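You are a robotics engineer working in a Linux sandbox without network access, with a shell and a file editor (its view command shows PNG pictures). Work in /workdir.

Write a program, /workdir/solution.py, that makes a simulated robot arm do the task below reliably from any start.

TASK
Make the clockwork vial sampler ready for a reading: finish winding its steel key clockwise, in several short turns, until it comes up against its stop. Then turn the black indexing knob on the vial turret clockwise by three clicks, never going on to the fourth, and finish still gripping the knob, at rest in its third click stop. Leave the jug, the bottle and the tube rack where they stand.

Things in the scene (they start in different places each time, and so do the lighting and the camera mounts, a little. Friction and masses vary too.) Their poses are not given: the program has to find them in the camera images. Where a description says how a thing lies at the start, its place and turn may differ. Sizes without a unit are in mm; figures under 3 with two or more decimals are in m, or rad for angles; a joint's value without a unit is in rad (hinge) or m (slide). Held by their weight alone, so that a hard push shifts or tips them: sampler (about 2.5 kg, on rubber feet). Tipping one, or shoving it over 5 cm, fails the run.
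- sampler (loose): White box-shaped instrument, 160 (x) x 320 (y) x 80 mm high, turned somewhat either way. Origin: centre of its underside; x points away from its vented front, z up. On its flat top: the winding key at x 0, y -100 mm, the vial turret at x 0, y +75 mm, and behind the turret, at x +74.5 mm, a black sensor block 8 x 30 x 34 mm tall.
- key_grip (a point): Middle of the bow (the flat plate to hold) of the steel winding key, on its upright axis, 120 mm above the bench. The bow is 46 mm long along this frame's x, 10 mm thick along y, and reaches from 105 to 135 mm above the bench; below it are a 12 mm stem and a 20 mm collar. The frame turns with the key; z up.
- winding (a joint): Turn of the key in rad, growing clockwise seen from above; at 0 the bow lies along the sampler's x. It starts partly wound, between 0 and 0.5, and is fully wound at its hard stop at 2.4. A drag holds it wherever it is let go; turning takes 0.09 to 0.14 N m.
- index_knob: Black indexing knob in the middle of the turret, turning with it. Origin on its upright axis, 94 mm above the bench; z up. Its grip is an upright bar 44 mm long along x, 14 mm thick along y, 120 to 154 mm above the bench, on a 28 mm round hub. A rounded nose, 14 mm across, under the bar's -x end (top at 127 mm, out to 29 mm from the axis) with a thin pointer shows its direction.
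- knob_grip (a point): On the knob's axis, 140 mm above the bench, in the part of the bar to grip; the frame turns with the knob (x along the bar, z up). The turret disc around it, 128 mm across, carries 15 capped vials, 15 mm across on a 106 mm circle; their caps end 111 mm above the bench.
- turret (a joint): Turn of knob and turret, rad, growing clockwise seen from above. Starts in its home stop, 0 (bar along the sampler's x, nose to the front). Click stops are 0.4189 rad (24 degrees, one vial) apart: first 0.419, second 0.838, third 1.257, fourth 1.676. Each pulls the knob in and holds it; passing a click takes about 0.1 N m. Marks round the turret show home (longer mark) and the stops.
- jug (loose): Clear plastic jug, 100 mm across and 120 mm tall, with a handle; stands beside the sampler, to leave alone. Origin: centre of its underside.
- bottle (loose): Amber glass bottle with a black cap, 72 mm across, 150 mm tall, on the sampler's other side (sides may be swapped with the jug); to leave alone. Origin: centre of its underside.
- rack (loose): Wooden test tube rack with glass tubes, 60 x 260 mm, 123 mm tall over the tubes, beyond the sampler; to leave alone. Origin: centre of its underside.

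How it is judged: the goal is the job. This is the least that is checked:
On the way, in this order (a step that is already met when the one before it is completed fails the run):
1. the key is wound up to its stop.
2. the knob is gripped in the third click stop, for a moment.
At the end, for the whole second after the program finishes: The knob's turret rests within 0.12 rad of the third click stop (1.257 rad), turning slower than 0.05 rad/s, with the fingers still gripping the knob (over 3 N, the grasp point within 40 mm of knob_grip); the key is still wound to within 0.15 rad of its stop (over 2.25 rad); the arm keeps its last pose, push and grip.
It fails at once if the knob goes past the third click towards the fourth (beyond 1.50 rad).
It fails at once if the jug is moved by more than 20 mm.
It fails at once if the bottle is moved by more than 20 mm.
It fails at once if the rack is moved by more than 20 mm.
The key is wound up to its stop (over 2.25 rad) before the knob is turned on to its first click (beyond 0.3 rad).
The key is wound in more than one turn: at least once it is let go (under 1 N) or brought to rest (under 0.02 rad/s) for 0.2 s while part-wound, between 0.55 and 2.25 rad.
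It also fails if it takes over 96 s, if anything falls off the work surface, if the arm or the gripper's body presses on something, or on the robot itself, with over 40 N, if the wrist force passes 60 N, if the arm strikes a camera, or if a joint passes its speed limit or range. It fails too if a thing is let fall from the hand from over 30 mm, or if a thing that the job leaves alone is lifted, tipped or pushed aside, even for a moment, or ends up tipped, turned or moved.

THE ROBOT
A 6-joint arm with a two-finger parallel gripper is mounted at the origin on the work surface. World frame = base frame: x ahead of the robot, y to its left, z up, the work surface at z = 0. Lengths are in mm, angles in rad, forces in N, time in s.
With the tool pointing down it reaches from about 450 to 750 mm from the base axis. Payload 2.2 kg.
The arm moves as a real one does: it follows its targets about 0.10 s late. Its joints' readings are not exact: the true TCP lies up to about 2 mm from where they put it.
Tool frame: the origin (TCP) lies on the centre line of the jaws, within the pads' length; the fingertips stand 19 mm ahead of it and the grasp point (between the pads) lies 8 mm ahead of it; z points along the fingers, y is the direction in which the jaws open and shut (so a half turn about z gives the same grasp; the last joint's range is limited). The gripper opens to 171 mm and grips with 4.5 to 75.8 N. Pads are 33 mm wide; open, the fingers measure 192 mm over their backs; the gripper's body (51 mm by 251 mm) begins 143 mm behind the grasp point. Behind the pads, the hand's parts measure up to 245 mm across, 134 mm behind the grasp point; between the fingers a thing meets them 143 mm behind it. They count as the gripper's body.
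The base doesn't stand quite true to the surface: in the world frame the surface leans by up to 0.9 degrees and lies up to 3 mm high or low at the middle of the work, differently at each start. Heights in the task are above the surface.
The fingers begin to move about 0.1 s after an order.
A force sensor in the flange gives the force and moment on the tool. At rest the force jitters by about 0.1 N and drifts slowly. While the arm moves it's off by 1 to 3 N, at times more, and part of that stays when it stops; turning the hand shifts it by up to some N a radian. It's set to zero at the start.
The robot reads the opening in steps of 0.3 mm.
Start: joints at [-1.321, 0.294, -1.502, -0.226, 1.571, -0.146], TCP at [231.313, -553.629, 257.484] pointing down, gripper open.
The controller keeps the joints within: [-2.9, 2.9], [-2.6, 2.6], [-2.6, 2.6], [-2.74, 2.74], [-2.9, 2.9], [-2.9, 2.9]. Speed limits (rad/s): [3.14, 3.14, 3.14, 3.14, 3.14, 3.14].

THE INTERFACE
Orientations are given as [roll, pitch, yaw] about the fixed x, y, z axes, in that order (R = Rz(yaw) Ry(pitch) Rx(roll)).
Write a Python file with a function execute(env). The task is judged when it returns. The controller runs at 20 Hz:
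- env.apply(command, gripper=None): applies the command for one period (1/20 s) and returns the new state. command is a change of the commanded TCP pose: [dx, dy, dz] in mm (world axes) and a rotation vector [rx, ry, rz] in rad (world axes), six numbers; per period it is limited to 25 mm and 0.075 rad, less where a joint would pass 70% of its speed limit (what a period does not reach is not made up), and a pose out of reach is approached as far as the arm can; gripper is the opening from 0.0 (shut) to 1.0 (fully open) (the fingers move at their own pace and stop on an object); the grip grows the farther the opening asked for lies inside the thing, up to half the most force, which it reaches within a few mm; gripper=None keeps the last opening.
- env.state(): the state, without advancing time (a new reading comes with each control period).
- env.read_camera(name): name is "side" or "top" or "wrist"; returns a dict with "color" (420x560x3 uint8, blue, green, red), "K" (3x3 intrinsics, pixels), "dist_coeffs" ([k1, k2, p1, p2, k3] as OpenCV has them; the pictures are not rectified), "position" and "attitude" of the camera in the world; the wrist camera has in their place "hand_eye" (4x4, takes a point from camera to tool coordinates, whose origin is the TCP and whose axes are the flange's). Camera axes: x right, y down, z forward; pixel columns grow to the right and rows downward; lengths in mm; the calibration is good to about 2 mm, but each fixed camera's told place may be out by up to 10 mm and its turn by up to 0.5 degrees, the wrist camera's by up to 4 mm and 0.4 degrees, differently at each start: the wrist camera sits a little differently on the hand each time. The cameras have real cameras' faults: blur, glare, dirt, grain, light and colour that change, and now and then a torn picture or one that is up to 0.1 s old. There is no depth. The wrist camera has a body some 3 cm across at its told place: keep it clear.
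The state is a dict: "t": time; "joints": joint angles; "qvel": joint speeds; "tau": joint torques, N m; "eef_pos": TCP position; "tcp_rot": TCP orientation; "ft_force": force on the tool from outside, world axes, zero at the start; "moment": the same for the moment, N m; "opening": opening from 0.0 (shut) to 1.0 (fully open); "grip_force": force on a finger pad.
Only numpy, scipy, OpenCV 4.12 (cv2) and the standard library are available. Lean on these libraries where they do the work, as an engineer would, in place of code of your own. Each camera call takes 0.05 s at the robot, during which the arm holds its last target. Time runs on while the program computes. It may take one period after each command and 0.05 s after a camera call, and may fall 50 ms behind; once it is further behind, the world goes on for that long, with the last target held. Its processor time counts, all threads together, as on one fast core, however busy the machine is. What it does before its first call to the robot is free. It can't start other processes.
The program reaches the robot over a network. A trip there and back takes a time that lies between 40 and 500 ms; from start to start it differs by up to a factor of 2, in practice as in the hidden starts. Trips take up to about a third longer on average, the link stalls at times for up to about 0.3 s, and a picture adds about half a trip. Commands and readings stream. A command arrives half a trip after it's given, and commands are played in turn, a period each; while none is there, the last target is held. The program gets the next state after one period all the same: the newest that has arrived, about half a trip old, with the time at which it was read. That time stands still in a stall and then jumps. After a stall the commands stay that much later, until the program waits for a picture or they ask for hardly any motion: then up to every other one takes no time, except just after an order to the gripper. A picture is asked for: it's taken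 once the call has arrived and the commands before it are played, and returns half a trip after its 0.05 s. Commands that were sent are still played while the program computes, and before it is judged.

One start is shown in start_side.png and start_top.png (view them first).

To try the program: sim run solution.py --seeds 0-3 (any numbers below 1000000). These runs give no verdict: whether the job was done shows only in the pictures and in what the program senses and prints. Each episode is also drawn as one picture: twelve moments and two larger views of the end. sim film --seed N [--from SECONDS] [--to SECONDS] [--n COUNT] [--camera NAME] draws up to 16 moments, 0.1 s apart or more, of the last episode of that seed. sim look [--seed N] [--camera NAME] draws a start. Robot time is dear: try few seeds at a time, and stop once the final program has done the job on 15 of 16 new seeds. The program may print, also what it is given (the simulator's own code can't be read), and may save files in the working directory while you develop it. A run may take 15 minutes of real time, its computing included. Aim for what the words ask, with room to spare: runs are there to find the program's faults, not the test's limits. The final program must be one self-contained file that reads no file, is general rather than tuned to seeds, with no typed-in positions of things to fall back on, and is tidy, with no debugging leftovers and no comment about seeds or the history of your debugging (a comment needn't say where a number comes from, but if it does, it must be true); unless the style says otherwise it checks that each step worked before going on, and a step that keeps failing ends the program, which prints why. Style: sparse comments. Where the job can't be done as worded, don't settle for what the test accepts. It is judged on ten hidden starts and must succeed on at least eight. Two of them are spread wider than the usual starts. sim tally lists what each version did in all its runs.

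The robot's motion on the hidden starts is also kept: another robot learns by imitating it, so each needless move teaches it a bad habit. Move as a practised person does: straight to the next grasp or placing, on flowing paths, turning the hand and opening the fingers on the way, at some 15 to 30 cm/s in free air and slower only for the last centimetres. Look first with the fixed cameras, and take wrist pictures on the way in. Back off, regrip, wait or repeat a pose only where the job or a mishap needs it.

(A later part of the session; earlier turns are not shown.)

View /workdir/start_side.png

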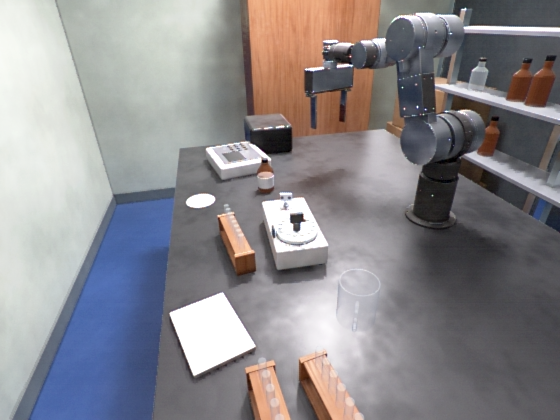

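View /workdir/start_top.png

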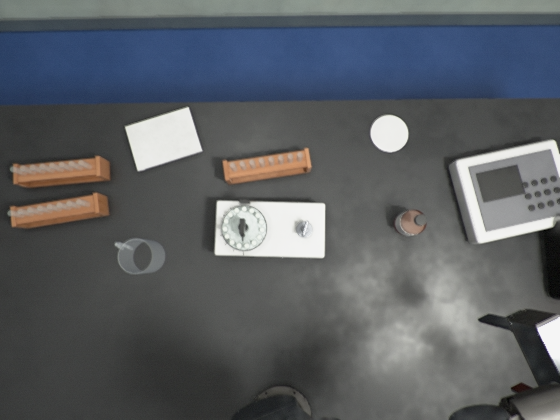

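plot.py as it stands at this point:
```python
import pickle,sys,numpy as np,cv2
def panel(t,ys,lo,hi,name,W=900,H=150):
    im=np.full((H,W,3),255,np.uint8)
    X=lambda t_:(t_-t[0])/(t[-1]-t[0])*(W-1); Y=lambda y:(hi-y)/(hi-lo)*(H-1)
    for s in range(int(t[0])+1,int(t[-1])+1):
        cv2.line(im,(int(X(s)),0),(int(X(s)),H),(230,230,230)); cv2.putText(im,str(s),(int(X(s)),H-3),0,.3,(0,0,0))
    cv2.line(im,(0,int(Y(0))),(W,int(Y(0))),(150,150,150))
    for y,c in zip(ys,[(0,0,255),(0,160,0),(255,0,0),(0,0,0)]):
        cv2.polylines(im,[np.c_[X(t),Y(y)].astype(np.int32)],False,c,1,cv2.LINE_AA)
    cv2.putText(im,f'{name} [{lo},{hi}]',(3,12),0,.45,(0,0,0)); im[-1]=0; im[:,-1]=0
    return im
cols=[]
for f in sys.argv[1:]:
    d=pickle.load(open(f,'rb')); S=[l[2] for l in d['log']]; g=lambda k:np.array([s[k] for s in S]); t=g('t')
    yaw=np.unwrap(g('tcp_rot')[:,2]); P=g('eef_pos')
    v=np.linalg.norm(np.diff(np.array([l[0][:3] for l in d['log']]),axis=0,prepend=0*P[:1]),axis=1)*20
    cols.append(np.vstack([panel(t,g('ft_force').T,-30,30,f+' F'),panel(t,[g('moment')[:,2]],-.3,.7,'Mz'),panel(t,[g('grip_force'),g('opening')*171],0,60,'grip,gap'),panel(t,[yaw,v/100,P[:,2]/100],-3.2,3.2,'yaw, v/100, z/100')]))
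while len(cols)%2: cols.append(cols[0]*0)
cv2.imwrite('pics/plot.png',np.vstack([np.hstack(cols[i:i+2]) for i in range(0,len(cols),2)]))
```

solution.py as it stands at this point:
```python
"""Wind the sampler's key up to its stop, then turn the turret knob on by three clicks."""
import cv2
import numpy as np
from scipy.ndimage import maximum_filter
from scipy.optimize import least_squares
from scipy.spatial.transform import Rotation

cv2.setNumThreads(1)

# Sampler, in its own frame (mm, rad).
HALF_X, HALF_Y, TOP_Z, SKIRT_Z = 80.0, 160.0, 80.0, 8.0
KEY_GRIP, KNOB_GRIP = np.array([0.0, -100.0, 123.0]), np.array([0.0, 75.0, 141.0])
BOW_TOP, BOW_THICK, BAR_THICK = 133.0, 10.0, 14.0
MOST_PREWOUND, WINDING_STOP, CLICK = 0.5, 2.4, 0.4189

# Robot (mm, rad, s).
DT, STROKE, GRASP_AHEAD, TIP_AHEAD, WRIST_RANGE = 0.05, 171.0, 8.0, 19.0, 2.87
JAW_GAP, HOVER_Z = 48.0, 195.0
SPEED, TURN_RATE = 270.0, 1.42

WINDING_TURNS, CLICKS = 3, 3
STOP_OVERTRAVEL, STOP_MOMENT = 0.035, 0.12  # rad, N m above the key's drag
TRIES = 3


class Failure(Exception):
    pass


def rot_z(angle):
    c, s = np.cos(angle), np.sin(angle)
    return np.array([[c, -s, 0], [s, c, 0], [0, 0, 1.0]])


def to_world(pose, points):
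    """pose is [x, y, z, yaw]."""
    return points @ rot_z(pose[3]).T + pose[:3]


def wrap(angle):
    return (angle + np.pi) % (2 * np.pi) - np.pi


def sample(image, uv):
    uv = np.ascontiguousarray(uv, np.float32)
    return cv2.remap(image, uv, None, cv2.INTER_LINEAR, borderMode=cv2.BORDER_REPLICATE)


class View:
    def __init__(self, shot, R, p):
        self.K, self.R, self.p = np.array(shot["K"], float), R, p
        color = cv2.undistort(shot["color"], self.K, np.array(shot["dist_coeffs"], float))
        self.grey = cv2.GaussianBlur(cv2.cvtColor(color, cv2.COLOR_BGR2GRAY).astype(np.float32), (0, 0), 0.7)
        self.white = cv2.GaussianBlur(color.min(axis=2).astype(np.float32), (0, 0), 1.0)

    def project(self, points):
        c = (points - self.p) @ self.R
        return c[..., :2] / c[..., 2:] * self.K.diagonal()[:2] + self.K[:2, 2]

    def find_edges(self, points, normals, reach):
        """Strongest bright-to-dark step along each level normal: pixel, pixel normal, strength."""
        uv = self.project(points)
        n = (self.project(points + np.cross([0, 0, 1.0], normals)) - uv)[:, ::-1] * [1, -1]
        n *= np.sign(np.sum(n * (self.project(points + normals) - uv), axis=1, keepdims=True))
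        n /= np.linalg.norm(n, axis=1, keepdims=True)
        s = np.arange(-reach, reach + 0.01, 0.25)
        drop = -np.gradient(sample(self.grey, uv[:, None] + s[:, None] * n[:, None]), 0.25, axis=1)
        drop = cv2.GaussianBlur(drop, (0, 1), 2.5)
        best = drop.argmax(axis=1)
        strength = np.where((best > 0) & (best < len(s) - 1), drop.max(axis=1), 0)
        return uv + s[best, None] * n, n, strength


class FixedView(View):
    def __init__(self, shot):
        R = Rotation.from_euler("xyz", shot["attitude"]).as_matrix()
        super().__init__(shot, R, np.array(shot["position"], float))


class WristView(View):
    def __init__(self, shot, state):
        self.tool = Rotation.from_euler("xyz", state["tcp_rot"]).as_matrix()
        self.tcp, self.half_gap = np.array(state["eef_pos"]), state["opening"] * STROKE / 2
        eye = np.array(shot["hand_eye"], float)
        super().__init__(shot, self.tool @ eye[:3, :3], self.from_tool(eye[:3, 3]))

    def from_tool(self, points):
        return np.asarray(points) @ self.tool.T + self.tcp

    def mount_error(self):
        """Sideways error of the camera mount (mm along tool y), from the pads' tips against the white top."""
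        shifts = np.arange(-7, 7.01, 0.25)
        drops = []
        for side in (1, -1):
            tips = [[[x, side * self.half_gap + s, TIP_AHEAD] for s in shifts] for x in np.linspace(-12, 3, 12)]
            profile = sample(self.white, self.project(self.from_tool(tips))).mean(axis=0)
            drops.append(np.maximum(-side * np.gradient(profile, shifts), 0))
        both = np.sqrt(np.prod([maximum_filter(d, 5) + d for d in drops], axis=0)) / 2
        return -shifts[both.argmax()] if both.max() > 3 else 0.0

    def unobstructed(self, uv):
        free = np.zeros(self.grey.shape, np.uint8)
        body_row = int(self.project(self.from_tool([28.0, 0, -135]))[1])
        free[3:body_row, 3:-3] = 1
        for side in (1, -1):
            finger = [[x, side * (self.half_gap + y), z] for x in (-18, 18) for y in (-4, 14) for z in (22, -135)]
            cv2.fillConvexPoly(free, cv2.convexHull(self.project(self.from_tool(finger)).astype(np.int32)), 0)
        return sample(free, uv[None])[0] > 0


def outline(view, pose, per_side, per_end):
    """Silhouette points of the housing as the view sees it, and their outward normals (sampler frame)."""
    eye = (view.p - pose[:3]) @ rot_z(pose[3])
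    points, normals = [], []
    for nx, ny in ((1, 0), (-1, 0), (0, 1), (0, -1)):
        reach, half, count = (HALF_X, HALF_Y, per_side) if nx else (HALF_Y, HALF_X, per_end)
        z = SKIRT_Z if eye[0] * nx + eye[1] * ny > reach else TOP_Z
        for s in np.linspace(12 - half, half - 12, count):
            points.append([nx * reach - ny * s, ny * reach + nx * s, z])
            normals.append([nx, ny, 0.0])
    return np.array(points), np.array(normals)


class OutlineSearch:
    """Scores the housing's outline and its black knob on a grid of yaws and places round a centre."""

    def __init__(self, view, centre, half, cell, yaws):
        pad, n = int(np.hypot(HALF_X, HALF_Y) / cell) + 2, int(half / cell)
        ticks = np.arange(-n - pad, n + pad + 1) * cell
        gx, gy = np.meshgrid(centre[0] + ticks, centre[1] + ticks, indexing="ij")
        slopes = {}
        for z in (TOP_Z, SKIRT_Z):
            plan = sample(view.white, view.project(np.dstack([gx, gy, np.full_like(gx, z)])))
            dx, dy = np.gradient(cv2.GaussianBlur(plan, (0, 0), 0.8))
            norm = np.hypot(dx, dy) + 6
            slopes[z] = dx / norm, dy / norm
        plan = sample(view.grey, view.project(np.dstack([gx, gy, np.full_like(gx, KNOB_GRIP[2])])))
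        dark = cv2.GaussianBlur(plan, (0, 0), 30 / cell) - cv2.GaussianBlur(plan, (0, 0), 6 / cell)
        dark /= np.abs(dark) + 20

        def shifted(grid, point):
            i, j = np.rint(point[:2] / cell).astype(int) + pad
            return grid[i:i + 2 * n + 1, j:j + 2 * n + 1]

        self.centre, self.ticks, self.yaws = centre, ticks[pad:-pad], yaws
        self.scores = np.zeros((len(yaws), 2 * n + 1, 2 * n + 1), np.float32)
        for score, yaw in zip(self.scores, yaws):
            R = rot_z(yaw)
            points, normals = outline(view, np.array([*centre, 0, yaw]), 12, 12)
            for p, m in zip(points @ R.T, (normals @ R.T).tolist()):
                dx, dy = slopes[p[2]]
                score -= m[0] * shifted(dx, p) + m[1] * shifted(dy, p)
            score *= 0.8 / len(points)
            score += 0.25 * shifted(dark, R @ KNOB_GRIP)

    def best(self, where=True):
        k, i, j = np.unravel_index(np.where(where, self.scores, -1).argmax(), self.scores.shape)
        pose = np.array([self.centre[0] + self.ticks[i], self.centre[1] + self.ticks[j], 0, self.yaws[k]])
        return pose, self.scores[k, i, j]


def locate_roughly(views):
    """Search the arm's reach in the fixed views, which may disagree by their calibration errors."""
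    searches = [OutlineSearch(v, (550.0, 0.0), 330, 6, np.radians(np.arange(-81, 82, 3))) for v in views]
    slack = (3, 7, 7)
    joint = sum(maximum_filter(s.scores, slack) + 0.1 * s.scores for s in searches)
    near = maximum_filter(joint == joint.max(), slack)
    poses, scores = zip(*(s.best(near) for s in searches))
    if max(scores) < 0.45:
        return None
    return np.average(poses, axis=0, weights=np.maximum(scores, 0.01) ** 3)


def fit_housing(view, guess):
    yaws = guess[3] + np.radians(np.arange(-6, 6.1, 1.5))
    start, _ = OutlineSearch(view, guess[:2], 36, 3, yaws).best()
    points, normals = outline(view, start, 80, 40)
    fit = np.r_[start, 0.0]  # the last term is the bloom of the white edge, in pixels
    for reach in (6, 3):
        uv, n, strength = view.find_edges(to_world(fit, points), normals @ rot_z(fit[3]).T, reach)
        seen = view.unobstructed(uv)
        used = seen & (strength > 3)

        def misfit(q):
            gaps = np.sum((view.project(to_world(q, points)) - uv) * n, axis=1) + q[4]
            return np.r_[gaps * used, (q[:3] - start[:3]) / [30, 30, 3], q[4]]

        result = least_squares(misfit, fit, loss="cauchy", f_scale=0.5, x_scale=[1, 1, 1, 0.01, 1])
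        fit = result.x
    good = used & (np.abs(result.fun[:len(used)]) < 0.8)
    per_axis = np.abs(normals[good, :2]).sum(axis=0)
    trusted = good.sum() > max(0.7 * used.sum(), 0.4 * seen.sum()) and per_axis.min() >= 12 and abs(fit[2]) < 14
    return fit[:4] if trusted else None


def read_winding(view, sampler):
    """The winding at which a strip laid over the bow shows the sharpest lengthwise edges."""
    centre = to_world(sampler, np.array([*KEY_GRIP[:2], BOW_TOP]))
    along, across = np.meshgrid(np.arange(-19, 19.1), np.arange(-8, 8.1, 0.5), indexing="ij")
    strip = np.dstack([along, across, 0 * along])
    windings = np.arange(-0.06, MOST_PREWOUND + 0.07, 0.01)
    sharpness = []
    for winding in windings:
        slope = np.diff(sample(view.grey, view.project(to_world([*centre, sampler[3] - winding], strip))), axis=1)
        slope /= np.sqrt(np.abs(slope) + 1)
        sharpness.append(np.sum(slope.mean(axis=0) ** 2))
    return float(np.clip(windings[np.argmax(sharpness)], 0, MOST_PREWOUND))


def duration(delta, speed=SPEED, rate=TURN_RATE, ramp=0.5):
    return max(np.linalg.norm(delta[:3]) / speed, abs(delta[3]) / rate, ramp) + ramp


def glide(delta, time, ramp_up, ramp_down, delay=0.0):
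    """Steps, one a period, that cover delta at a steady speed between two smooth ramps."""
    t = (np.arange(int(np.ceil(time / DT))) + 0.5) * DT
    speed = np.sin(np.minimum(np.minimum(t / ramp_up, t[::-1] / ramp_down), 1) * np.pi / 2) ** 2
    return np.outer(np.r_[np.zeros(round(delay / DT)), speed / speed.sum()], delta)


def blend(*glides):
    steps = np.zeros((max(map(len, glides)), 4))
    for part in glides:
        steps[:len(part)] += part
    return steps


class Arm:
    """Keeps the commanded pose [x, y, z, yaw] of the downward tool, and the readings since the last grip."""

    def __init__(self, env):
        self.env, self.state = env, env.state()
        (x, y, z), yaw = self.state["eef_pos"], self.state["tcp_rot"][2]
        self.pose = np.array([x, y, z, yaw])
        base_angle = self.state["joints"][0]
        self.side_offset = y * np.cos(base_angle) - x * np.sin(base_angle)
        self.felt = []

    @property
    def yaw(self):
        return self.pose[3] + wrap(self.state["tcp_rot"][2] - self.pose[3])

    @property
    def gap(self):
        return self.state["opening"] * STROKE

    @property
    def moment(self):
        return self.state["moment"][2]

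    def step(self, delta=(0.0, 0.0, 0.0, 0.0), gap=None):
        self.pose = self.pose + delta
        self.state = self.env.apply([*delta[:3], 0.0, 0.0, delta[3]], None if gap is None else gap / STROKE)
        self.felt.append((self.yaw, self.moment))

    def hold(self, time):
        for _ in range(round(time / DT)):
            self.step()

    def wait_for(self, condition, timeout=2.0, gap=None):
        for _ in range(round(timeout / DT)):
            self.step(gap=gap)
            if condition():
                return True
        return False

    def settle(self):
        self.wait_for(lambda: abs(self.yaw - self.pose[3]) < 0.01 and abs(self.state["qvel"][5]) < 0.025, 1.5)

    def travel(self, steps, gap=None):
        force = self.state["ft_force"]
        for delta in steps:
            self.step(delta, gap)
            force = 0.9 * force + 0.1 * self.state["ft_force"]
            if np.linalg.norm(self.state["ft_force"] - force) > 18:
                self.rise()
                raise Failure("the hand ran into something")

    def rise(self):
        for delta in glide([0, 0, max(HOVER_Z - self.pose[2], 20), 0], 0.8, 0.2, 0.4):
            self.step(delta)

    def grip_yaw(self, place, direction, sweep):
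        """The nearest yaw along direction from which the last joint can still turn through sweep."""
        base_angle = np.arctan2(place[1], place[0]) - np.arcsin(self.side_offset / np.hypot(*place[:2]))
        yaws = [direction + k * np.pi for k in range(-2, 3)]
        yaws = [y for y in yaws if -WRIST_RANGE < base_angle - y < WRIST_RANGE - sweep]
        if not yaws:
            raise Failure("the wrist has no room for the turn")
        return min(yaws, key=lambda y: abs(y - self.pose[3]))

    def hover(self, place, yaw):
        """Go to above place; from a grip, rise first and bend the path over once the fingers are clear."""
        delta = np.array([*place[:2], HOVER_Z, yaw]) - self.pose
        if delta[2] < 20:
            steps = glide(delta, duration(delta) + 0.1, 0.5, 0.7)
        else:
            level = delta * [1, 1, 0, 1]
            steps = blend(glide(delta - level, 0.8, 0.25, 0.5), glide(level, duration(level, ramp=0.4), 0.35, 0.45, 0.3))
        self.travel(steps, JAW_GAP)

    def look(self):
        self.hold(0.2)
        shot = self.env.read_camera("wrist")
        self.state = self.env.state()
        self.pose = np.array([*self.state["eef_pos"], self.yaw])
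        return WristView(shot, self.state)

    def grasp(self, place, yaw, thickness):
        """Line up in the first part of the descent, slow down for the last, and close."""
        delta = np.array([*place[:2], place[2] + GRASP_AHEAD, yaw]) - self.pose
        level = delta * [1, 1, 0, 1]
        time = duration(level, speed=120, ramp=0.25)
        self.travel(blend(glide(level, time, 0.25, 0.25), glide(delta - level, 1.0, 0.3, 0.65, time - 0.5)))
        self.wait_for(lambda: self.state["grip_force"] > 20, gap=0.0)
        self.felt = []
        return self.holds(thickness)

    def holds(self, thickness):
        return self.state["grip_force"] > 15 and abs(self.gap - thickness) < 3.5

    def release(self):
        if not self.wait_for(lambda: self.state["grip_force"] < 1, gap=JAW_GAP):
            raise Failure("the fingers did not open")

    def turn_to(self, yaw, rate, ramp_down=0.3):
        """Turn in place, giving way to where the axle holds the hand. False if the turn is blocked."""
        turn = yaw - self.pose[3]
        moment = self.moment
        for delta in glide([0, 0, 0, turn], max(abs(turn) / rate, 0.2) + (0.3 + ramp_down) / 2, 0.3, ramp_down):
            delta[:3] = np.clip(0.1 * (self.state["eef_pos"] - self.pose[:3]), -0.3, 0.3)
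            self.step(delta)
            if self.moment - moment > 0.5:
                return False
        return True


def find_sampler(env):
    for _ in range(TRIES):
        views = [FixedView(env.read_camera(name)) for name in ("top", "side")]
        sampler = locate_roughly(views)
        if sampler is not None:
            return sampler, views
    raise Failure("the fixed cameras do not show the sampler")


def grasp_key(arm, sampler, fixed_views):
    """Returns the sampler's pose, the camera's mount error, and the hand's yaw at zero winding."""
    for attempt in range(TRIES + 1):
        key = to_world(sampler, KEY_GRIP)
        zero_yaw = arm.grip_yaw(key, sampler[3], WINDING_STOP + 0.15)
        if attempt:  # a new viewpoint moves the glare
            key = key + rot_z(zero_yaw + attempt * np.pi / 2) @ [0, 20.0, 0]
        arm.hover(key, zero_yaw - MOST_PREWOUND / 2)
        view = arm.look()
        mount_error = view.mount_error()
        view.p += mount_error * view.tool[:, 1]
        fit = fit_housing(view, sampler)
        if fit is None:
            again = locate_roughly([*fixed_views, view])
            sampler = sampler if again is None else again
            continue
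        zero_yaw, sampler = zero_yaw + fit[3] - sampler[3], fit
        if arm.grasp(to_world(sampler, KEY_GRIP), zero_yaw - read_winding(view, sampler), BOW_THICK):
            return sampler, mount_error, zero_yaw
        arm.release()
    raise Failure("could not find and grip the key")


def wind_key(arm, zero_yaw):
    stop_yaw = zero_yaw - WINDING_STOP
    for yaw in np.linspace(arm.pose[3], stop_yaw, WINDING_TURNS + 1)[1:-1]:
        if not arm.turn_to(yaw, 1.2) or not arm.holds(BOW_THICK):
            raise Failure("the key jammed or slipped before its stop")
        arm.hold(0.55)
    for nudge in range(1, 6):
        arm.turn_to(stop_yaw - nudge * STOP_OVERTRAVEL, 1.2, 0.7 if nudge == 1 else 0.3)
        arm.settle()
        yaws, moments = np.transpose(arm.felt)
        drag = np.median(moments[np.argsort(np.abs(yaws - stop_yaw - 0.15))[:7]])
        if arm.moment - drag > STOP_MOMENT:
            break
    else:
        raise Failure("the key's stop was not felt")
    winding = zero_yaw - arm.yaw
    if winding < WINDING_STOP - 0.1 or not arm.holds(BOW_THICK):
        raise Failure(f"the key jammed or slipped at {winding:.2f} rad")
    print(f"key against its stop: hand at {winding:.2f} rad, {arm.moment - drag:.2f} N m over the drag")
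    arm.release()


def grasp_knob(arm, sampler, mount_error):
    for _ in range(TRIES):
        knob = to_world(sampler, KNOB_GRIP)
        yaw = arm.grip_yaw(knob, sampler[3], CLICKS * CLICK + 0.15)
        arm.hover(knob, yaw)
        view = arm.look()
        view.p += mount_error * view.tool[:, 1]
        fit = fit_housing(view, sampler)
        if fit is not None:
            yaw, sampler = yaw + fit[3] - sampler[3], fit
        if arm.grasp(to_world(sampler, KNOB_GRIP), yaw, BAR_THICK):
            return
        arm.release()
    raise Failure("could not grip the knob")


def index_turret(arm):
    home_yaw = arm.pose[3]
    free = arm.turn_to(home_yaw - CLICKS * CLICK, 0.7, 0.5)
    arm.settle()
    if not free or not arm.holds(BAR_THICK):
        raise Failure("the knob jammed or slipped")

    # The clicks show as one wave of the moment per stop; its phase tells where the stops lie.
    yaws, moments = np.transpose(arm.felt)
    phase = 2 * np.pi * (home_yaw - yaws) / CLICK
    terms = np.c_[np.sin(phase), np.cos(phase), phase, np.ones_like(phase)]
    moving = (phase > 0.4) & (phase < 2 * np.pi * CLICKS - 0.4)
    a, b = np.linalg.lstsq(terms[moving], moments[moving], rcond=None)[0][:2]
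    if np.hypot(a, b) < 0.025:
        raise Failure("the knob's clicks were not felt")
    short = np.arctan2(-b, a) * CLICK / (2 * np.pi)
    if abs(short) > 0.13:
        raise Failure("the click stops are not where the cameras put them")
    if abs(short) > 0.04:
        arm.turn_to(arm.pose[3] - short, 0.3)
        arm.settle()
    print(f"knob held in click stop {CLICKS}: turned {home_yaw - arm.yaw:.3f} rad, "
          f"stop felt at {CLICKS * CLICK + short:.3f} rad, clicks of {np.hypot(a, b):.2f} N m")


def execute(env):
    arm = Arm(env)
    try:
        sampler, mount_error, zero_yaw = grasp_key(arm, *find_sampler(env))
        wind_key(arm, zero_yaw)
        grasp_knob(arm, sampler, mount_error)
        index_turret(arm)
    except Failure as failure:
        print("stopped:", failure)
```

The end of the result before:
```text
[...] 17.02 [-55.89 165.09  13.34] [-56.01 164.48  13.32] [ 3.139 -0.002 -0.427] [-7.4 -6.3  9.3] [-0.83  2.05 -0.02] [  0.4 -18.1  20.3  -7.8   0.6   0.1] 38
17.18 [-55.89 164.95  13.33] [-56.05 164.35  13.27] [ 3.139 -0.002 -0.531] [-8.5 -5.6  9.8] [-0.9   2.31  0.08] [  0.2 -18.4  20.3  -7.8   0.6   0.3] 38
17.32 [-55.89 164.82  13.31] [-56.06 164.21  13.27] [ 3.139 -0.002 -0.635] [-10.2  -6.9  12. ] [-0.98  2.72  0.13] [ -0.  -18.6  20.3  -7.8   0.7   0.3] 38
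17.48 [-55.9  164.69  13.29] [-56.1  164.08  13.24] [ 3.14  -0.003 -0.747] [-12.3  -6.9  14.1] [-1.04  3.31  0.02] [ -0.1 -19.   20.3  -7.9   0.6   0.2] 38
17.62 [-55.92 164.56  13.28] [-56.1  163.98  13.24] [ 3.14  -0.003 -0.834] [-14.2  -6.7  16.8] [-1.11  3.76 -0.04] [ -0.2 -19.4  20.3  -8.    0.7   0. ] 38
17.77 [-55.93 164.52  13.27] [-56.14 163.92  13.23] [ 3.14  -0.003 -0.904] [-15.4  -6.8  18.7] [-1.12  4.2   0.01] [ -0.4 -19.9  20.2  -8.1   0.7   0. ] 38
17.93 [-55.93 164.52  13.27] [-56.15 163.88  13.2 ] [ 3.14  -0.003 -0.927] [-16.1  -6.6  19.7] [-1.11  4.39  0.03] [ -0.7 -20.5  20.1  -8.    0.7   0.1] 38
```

```bash
cd /workdir; cat > t10.py <<'E'
import pickle,sys,glob,numpy as np
np.set_printoptions(precision=2,suppress=True,linewidth=220)
for f in sys.argv[1:]:
  d=pickle.load(open(f,'rb'))
  for th in (10,14):
    S=[l[2] for l in d['log'] if l[2]['grip_force']>20 and abs(l[2]['opening']*171-th)<1.5][2:]
    if not S: continue
    yaw=np.unwrap([s['tcp_rot'][2] for s in S]); P=np.array([s['eef_pos'] for s in S])@[1,1j,0]; F=np.array([s['ft_force'] for s in S])@[1,1j,0]
    print(f,th,end=' ')
    for c in (0,.05,.1):
      y=P+c*F; y=y-y[0]; a=np.exp(1j*yaw)-np.exp(1j*yaw[0]); e=np.cumsum(a.conj()*y)/(np.cumsum(abs(a)**2)+.1)
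      ix=[np.argmax(yaw[0]-yaw>t) for t in ((.3,.7,1.4) if th==10 else (.3,.7))]+[-1]
      print('|',e[ix].real,e[-1].imag.round(2),'rms %.2f'%np.std(y-a*e[-1]),end=' ')
    print()
E
python3 t10.py old/r_4586* old/r_4546* data/r_*
```

```text
old/r_4586_90.pkl 10 | [-1.31 -1.84 -1.64 -0.53] -0.27 rms 0.63 | [-1.35 -1.81 -1.63 -0.44] -0.17 rms 0.68 | [-1.4  -1.79 -1.63 -0.35] -0.08 rms 0.74 
old/r_4586_90.pkl 14 | [-2.54 -3.13 -1.97] -0.48 rms 0.38 | [-2.8  -3.44 -2.1 ] -0.29 rms 0.44 | [-3.06 -3.75 -2.24] -0.1 rms 0.50 
old/r_4546_98.pkl 10 | [-0.81 -1.11 -0.95 -0.47] -0.28 rms 0.34 | [-0.78 -1.13 -1.09 -0.56] -0.21 rms 0.38 | [-0.75 -1.15 -1.23 -0.66] -0.15 rms 0.43 
old/r_4546_98.pkl 14 | [-1.35 -1.62 -1.51] -0.45 rms 0.12 | [-1.35 -1.67 -1.64] -0.2 rms 0.14 | [-1.35 -1.72 -1.76] 0.06 rms 0.17 
data/r_4424_47.pkl 10 | [-2.46 -3.14 -3.13 -2.44] -0.61 rms 0.50 | [-2.66 -3.43 -3.33 -2.51] -0.54 rms 0.59 | [-2.86 -3.73 -3.53 -2.57] -0.46 rms 0.69 
data/r_4424_47.pkl 14 | [-1.36 -1.69 -1.71] -0.06 rms 0.03 | [-1.41 -1.74 -1.73] 0.0 rms 0.04 | [-1.47 -1.78 -1.74] 0.07 rms 0.08 
data/r_4516_10.pkl 10 | [1.42 1.9  2.04 1.85] 0.51 rms 0.41 | [1.65 2.17 2.33 2.2 ] 0.18 rms 0.41 | [1.87 2.45 2.62 2.55] -0.16 rms 0.48 
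data/r_4516_10.pkl 14 | [1.03 1.35 1.35] 0.32 rms 0.05 | [1.43 1.71 1.74] -0.14 rms 0.03 | [1.83 2.08 2.13] -0.6 rms 0.07 
data/r_4657_-144.pkl 10 | [-1.05 -1.28 -0.92 -0.62] -0.46 rms 0.33 | [-1.25 -1.85 -1.52 -1.17] -0.14 rms 0.39 | [-1.45 -2.42 -2.12 -1.71] 0.18 rms 0.47 
data/r_4657_-144.pkl 14 | [-2.02 -2.45 -2.29] -0.45 rms 0.13 | [-2.53 -3.27 -3.07] 0.01 rms 0.18 | [-3.05 -4.1  -3.85] 0.47 rms 0.26 
data/r_4707_150.pkl 10 | [0.7  1.09 1.09 1.02] 0.19 rms 0.12 | [0.77 1.2  1.27 1.26] 0.03 rms 0.11 | [0.85 1.31 1.44 1.49] -0.14 rms 0.16 
data/r_4707_150.pkl 14 | [0.18 0.12 0.08] 0.0 rms 0.03 | [-0.08 -0.    0.07] -0.12 rms 0.05 | [-0.34 -0.12  0.06] -0.25 rms 0.11
```

```bash
cd /workdir; cat > t11.py <<'E'
import pickle,sys,glob,numpy as np
from solution import *
np.set_printoptions(precision=2,suppress=True,linewidth=220)
def truth(d,th):
    S=[l[2] for l in d['log'] if l[2]['grip_force']>20 and abs(l[2]['opening']*171-th)<1.5][2:]
    yaw=np.unwrap([s['tcp_rot'][2] for s in S]); P=np.array([s['eef_pos'] for s in S])@[1,1j,0]; F=np.array([s['ft_force'] for s in S])@[1,1j,0]
    n=np.argmax(yaw[0]-yaw>.7); y=(P+.05*(F-F[0]))[:n]; a=(np.exp(1j*yaw)-np.exp(1j*yaw[0]))[:n]
    e=(np.sum(a.conj()*(y-y[0]))/np.sum(abs(a)**2)).real
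    return P[0]-e*np.exp(1j*yaw[0]),yaw[0]
def fit2(view,start,r,sb,st,sz):
    points,normals=outline(view,start,80,40)
    eye=(view.p-start[:3])@rot_z(start[3])
    c=points-r*normals; top=points[:,2]==TOP_Z; c[:,2]+=np.where(top,-r,r)
    a=np.arctan2(np.sum((c-eye)*normals,1),eye[2]-c[:,2])
    points=c+r*(np.cos(a)[:,None]*normals+np.sin(a)[:,None]*[0,0,1])
    def place(q,p): return to_world(q,(p-[0,0,80])@Rotation.from_rotvec([q[5],q[6],0]).as_matrix().T+[0,0,80])
    fit=np.r_[start,0,0,0]
    for reach in (4,3):
        uv,n,s=view.find_edges(place(fit,points),normals@rot_z(fit[3]).T,reach); used=view.unobstructed(uv)&(s>3)
        f=lambda q:np.r_[(np.sum((view.project(place(q,points))-uv)*n,1)+q[4])*used*.25/.25,(q[:3]-[*start[:2],0])/[30,30,sz],q[4]/sb,q[5:]/st]
        def g(q):
            x=f(q); m=len(used); x[:m]=np.sign(x[:m])*.5*np.sqrt(np.log1p((x[:m]/.5)**2)); return x
        fit=least_squares(g,fit,x_scale=[1,1,1,.01,1,.01,.01]).x
    return fit,place
def tipx(v):
    sh=np.arange(-8,8.01,.25); out=[]
    for side in (1,-1):
        tips=[[[12+s,side*(v.half_gap+y),TIP_AHEAD] for s in sh] for y in np.linspace(2,6,5)]
        pr=sample(v.white,v.project(v.from_tool(tips))).mean(0); g=np.gradient(pr,sh); out+=[sh[g.argmax()],g.max()]
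    return np.array(out)
data=[]
for f in sys.argv[1:]:
    d=pickle.load(open(f,'rb')); g=locate_roughly([FixedView(d['shots'][i][1]) for i in(0,1)])
    W=[s for s in d['shots'] if s[0]=='wrist']
    if len(W)!=3: continue
    me=None
    for (n,c,s),th,pt in zip(W,(10,14),(KEY_GRIP,KNOB_GRIP)):
        v=WristView(c,s)
        if me is None: me=v.mount_error()
        v.p+=me*v.tool[:,1]
        if th==10: tx=tipx(v)
        data.append((v,fit_housing(v,g),pt,*truth(d,th),tx))
if __name__=='__main__':
  print(np.array([x[-1] for x in data[::2]]))
  for r,sb,st,sz in ((0,1,1e-5,3),(0,1,.01,3),(3,1,.01,3),(5,1,.01,3),(5,1,1e-5,3),(5,.3,.01,3),(5,1,.01,1),(7,1,.01,3)):
    R=[]
    for v,s,pt,tr,yaw,tx in data:
        q,place=fit2(v,s,r,sb,st,sz); p=place(q,pt); e=(p[0]+1j*p[1]-tr)*np.exp(-1j*yaw); R.append([e.real,e.imag,p[2]-pt[2],q[4],q[5]*57,q[6]*57])
    R=np.array(R); print(r,sb,st,sz,'ex',R[::2,0],R[1::2,0],'diff sd %.2f'%np.std(R[::2,0]-R[1::2,0]),'ey rms %.2f'%np.sqrt(np.mean(R[:,1]**2)),'z',R[::2,2],R[1::2,2],'bloom %.2f'%R[:,3].mean())
E
python3 t11.py old/r_4586* old/r_4546* data/r_*
```

```text
[[ 1.5  34.74  1.5  27.45]
 [ 0.5  13.58  0.25 14.43]
 [ 0.75 42.04  0.5  26.84]
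 [ 2.25 36.73  3.   24.37]
 [-0.5  34.99 -1.75 21.67]
 [ 3.5  16.41  3.5  30.49]]
0 1 1e-05 3 ex [-2.02 -1.25 -3.02  1.78 -2.55  1.01] [-3.5  -1.52 -2.02  1.79 -3.6   0.1 ] diff sd 0.81 ey rms 0.75 z [-0.49 -1.73 -5.15 -1.71  3.88 -2.01] [-2.24 -3.14 -2.7  -5.19 -1.53 -3.06] bloom -0.41
0 1 0.01 3 ex [-1.71 -1.2  -2.53  1.57 -2.84  1.45] [-3.09 -1.53 -1.91  1.59 -3.18  0.81] diff sd 0.61 ey rms 0.63 z [-0.47 -1.46 -2.6  -1.97  1.46 -1.06] [-2.11 -1.96 -1.77 -3.95  0.01 -1.51] bloom -0.47
3 1 0.01 3 ex [-1.95 -1.49 -2.91  1.32 -3.15  1.08] [-3.27 -1.83 -2.18  1.33 -3.44  0.56] diff sd 0.61 ey rms 0.60 z [ 0.29 -0.67 -1.89 -1.23  2.23 -0.27] [-0.61 -0.15 -0.23 -2.53  1.56 -0.13] bloom -0.25
5 1 0.01 3 ex [-2.14 -1.8  -3.27  1.2  -3.26  0.86] [-3.41 -1.95 -2.31  1.19 -3.48  0.56] diff sd 0.65 ey rms 0.59 z [ 0.88 -0.18 -1.4  -0.67  2.84  0.19] [ 0.71  0.78  0.58 -1.39  2.89  1.42] bloom -0.12
5 1 1e-05 3 ex [-2.3  -1.72 -3.46  1.49 -3.02  0.57] [-3.75 -1.68 -2.2   1.63 -3.79 -0.1 ] diff sd 0.86 ey rms 0.74 z [ 1.84  0.6  -2.98  0.42  5.95  0.23] [ 0.43 -0.35  0.16 -2.24  1.37 -0.29] bloom -0.12
5 0.3 0.01 3 ex [-2.16 -2.06 -3.56  0.87 -2.66  0.89] [-3.49 -2.34 -2.95  1.   -2.8   0.17] diff sd 0.61 ey rms 0.63 z [ 0.59 -1.18 -2.44 -2.15  5.22  0.4 ] [ 0.41  0.05 -1.15 -1.79  4.36 -0.01] bloom -0.05
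5 1 0.01 1 ex [-2.37 -1.8  -2.68  1.22 -4.23  0.82] [-3.56 -2.04 -2.46  1.7  -3.99  0.26] diff sd 0.57 ey rms 0.59 z [-0.38 -0.16  0.5  -0.23 -0.88 -0.12] [-0.04  0.62  0.29  0.02  1.23  0.61] bloom -0.05
7 1 0.01 3 ex [-2.31 -1.98 -3.6   1.05 -3.47  0.58] [-3.49 -2.14 -2.34  1.05 -3.61  0.33] diff sd 0.71 ey rms 0.61 z [ 1.47  0.42 -0.94  0.01  3.35  0.74] [ 1.52  1.56  1.78 -0.25  3.85  2.19] bloom 0.01
```

```bash
cd /workdir; python3 - <<'E'
s=open('solution.py').read()
def rep(a,b,n=1):
    global s
    assert s.count(a)>=1,a
    s=s.replace(a,b)
def between(a,b,new):
    global s
    i=s.index(a); j=s.index(b,i); s=s[:i]+new+s[j:]
rep('''    """pose is [x, y, z, yaw]."""
    return points @ rot_z(pose[3]).T + pose[:3]
''','''    """pose is [x, y, z, yaw] or [x, y, z, yaw, lean about x, lean about y]."""
    lean = Rotation.from_rotvec([*pose[4:6], 0]).as_matrix() if len(pose) > 4 else np.eye(3)
    return points @ (rot_z(pose[3]) @ lean).T + pose[:3]
''')
rep("JAW_GAP, HOVER_Z","TIP_HALF_WIDTH, FLEX = 14.3, 0.05  # flex: mm per N that the joint readings miss\nJAW_GAP, HOVER_Z")
between("    def mount_error","    def unobstructed",'''    def mount_error(self):
        """Error of the camera's place (tool frame), from where the fingertips show against the white top."""
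        shifts = np.arange(-7, 7.01, 0.25)

        def slope(points, axis):
            lines = self.from_tool(np.array(points)[:, None] + shifts[:, None] * np.eye(3)[axis])
            return np.gradient(sample(self.white, self.project(lines)).mean(axis=0), shifts)

        error = np.zeros(3)
        pads = [-side * slope([[x, side * self.half_gap, TIP_AHEAD] for x in np.linspace(-12, 3, 12)], 1)
                for side in (1, -1)]
        both = np.sqrt(np.prod([maximum_filter(p, 5) + p for p in np.maximum(pads, 0)], axis=0)) / 2
        if both.max() > 3:
            error[1] = -shifts[both.argmax()]
        ends = slope([[TIP_HALF_WIDTH, side * (self.half_gap + y) - error[1], TIP_AHEAD]
                      for side in (1, -1) for y in range(2, 7)], 0)
        if ends.max() > 4 and abs(shifts[ends.argmax()]) < 6:
            error[0] = -shifts[ends.argmax()]
        return error

''')
rep("fit = np.r_[start, 0.0]  #","fit = np.r_[start, 0, 0, 0]  #")
rep("axis=1) + q[4]","axis=1) + q[6]")
rep("(q[:3] - start[:3]) / [30, 30, 3], q[4]]","(q[:3] - start[:3]) / [30, 30, 5], q[4:] / [0.02, 0.02, 1]]")
rep("x_scale=[1, 1, 1, 0.01, 1]","x_scale=[1, 1, 1, 0.01, 0.01, 0.01, 1]")
rep("return fit[:4] if","return fit[:6] if")
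rep("view.p += mount_error * view.tool[:, 1]","view.p += view.tool @ mount_error")
rep('''class Arm:
    """Keeps the commanded pose [x, y, z, yaw] of the downward tool, and the readings since the last grip."""
''','''class Grip:
    """A hold on an axle. An off-centre grip makes the hand circle the axle; this learns by how much.

    Level positions are complex numbers."""

    def __init__(self, pose, state):
        self.yaw = pose[3]
        jaw_axis = 1j * np.exp(1j * self.yaw)
        commanded = complex(*pose[:2])
        self.start = commanded + jaw_axis * ((complex(*state["eef_pos"][:2]) - commanded) / jaw_axis).real
        self.first, self.lift = self.tip(state), state["ft_force"][2]
        self.fit_sum, self.fit_weight = 0j, 0.1
        self.felt = []

    @staticmethod
    def tip(state):
        return complex(*(state["eef_pos"] + FLEX * state["ft_force"])[:2])

    @property
    def off_centre(self):
        return self.fit_sum / self.fit_weight

    def chord(self, yaw):
        return np.exp(1j * yaw) - np.exp(1j * self.yaw)

    def record(self, yaw, state):
        self.fit_sum += np.conj(self.chord(yaw)) * (self.tip(state) - self.first)
        self.fit_weight += abs(self.chord(yaw)) ** 2
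        self.felt.append((yaw, state["moment"][2]))

    def give(self, pose, state):
        """The small shift that follows the circle and eases any vertical push."""
        shift = self.start + self.chord(pose[3]) * self.off_centre - complex(*pose[:2])
        return np.clip([shift.real, shift.imag, 0.05 * DT * (state["ft_force"][2] - self.lift), 0], -0.3, 0.3)


class Arm:
    """Keeps the commanded pose [x, y, z, yaw] of the downward tool."""
''')
rep("""np.sin(base_angle)
        self.felt = []""","""np.sin(base_angle)
        self.grip = None""")
between("    def step(self","    def hold(",'''    def step(self, delta=np.zeros(4), gap=None):
        if self.grip:
            self.grip.record(self.yaw, self.state)
            delta = delta + self.grip.give(self.pose + delta, self.state)
        self.pose = self.pose + delta
        self.state = self.env.apply([*delta[:3], 0.0, 0.0, delta[3]], None if gap is None else gap / STROKE)

''')
rep("""        self.felt = []
        return self.holds""","""        self.step()
        self.grip = Grip(self.pose, self.state)
        return self.holds""")
rep("""    def release(self):
""","""    def release(self):
        self.grip = None
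""")
rep("Turn in place, giving way to where the axle holds the hand. False if the turn is blocked.","False if the turn is blocked.")
rep("""            delta[:3] = np.clip(0.1 * (self.state["eef_pos"] - self.pose[:3]), -0.3, 0.3)
""","")
rep("arm.felt","arm.grip.felt")
rep("""over the drag")
    arm.release()
""","""over the drag")
""")
rep("""        wind_key(arm, zero_yaw)
""","""        wind_key(arm, zero_yaw)
        mount_error[0] -= np.clip(arm.grip.off_centre.real, -3, 3)
        arm.release()
""")
open('solution.py','w').write(s)
E
cat > mkdev.sh <<'E'
sed -e 's/^    trusted = /    print("fit", fit.round(3).tolist(), good.sum(), used.sum(), seen.sum(), per_axis)\n    trusted = /' -e 's/^        return error/        print("mount", error)\n        return error/' -e 's/^    print(f"\(key\|knob\)/    print("off", np.round(arm.grip.off_centre,2))\n&/' solution.py | cat - wrap.txt > dev.py
E
mkdir -p old2; mv data/r_* old2/; sh mkdev.sh; sim run dev.py --seeds 1,3,11,14 | tee out.txt; python3 plot.py $(grep -o 'data/r_.*pkl' out.txt)
```

View /workdir/pics/plot.png

```text
seed 1: ran (21.97 s, 0.16 s of it while the program computed)
  peaks (forces smoothed over 0.04 s; joint_speed as a share of its limit): {'wrist_N': 7.49, 'joint_speed': 0.39}
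  printed:
    mount [0.75 1.5  0.  ]
    fit [584.756, 3.019, -0.091, 0.159, 0.001, 0.015, -0.691] 153 158 166 [88. 65.]
    off (-0.32+0.1j)
    key against its stop: hand at 2.43 rad, 0.33 N m over the drag
    fit [584.96, 2.176, -2.314, 0.159, -0.001, 0.006, -0.252] 195 201 201 [125.  70.]
    off (-1.6+0.02j)
    knob held in click stop 3: turned 1.256 rad, stop felt at 1.263 rad, clicks of 0.08 N m
    data/r_4586_90.pkl
seed 3: ran (20.21 s, 0.17 s of it while the program computed)
  peaks (forces smoothed over 0.04 s; joint_speed as a share of its limit): {'wrist_N': 8.08, 'joint_speed': 0.38}
  printed:
    mount [-0.   -0.75  0.  ]
    fit [443.284, 63.748, -3.514, 0.319, 0.004, -0.006, -0.53] 152 156 156 [98. 54.]
    off (1.5+0.09j)
    key against its stop: hand at 2.43 rad, 0.39 N m over the drag
    fit [441.015, 63.088, -5.561, 0.321, 0.01, -0.01, -0.258] 199 199 199 [129.  70.]
    off (-0.19+0.14j)
    knob held in click stop 3: turned 1.255 rad, stop felt at 1.260 rad, clicks of 0.08 N m
    data/r_4516_10.pkl
seed 11: ran (19.73 s, 0.17 s of it while the program computed)
  peaks (forces smoothed over 0.04 s; joint_speed as a share of its limit): {'wrist_N': 10.44, 'joint_speed': 0.39}
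  printed:
    mount [ 2.   -2.75  0.  ]
    fit [605.467, -70.129, -6.532, -0.365, -0.0, -0.002, -0.115] 140 143 143 [95. 45.]
    off (-1.6-0.04j)
    key against its stop: hand at 2.43 rad, 0.48 N m over the drag
    fit [607.097, -71.371, -2.735, -0.361, 0.002, -0.002, -0.881] 186 202 202 [113.  73.]
    off (2.54-0.08j)
    knob held in click stop 3: turned 1.255 rad, stop felt at 1.256 rad, clicks of 0.08 N m
    data/r_4424_47.pkl
seed 14: ran (20.03 s, 0.16 s of it while the program computed)
  peaks (forces smoothed over 0.04 s; joint_speed as a share of its limit): {'wrist_N': 6.45, 'joint_speed': 0.39}
  printed:
    mount [ 1.   -1.75  0.  ]
    fit [546.505, 78.36, -1.297, 0.425, -0.003, -0.002, -0.246] 154 157 157 [100.  54.]
    off (1.24+0.07j)
    key against its stop: hand at 2.43 rad, 0.36 N m over the drag
    fit [544.2, 77.107, -3.683, 0.427, -0.006, -0.002, -0.146] 194 200 200 [123.  71.]
    off (-0.92+0.01j)
    knob held in click stop 3: turned 1.255 rad, stop felt at 1.257 rad, clicks of 0.08 N m
    data/r_4669_168.pkl
seed 1 drawn, picture: /workdir/pics/film_30_1.png
seed 3 drawn, picture: /workdir/pics/film_30_3.png
seed 11 drawn, picture: /workdir/pics/film_30_11.png
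seed 14 drawn, picture: /workdir/pics/film_30_14.png
4 run
```

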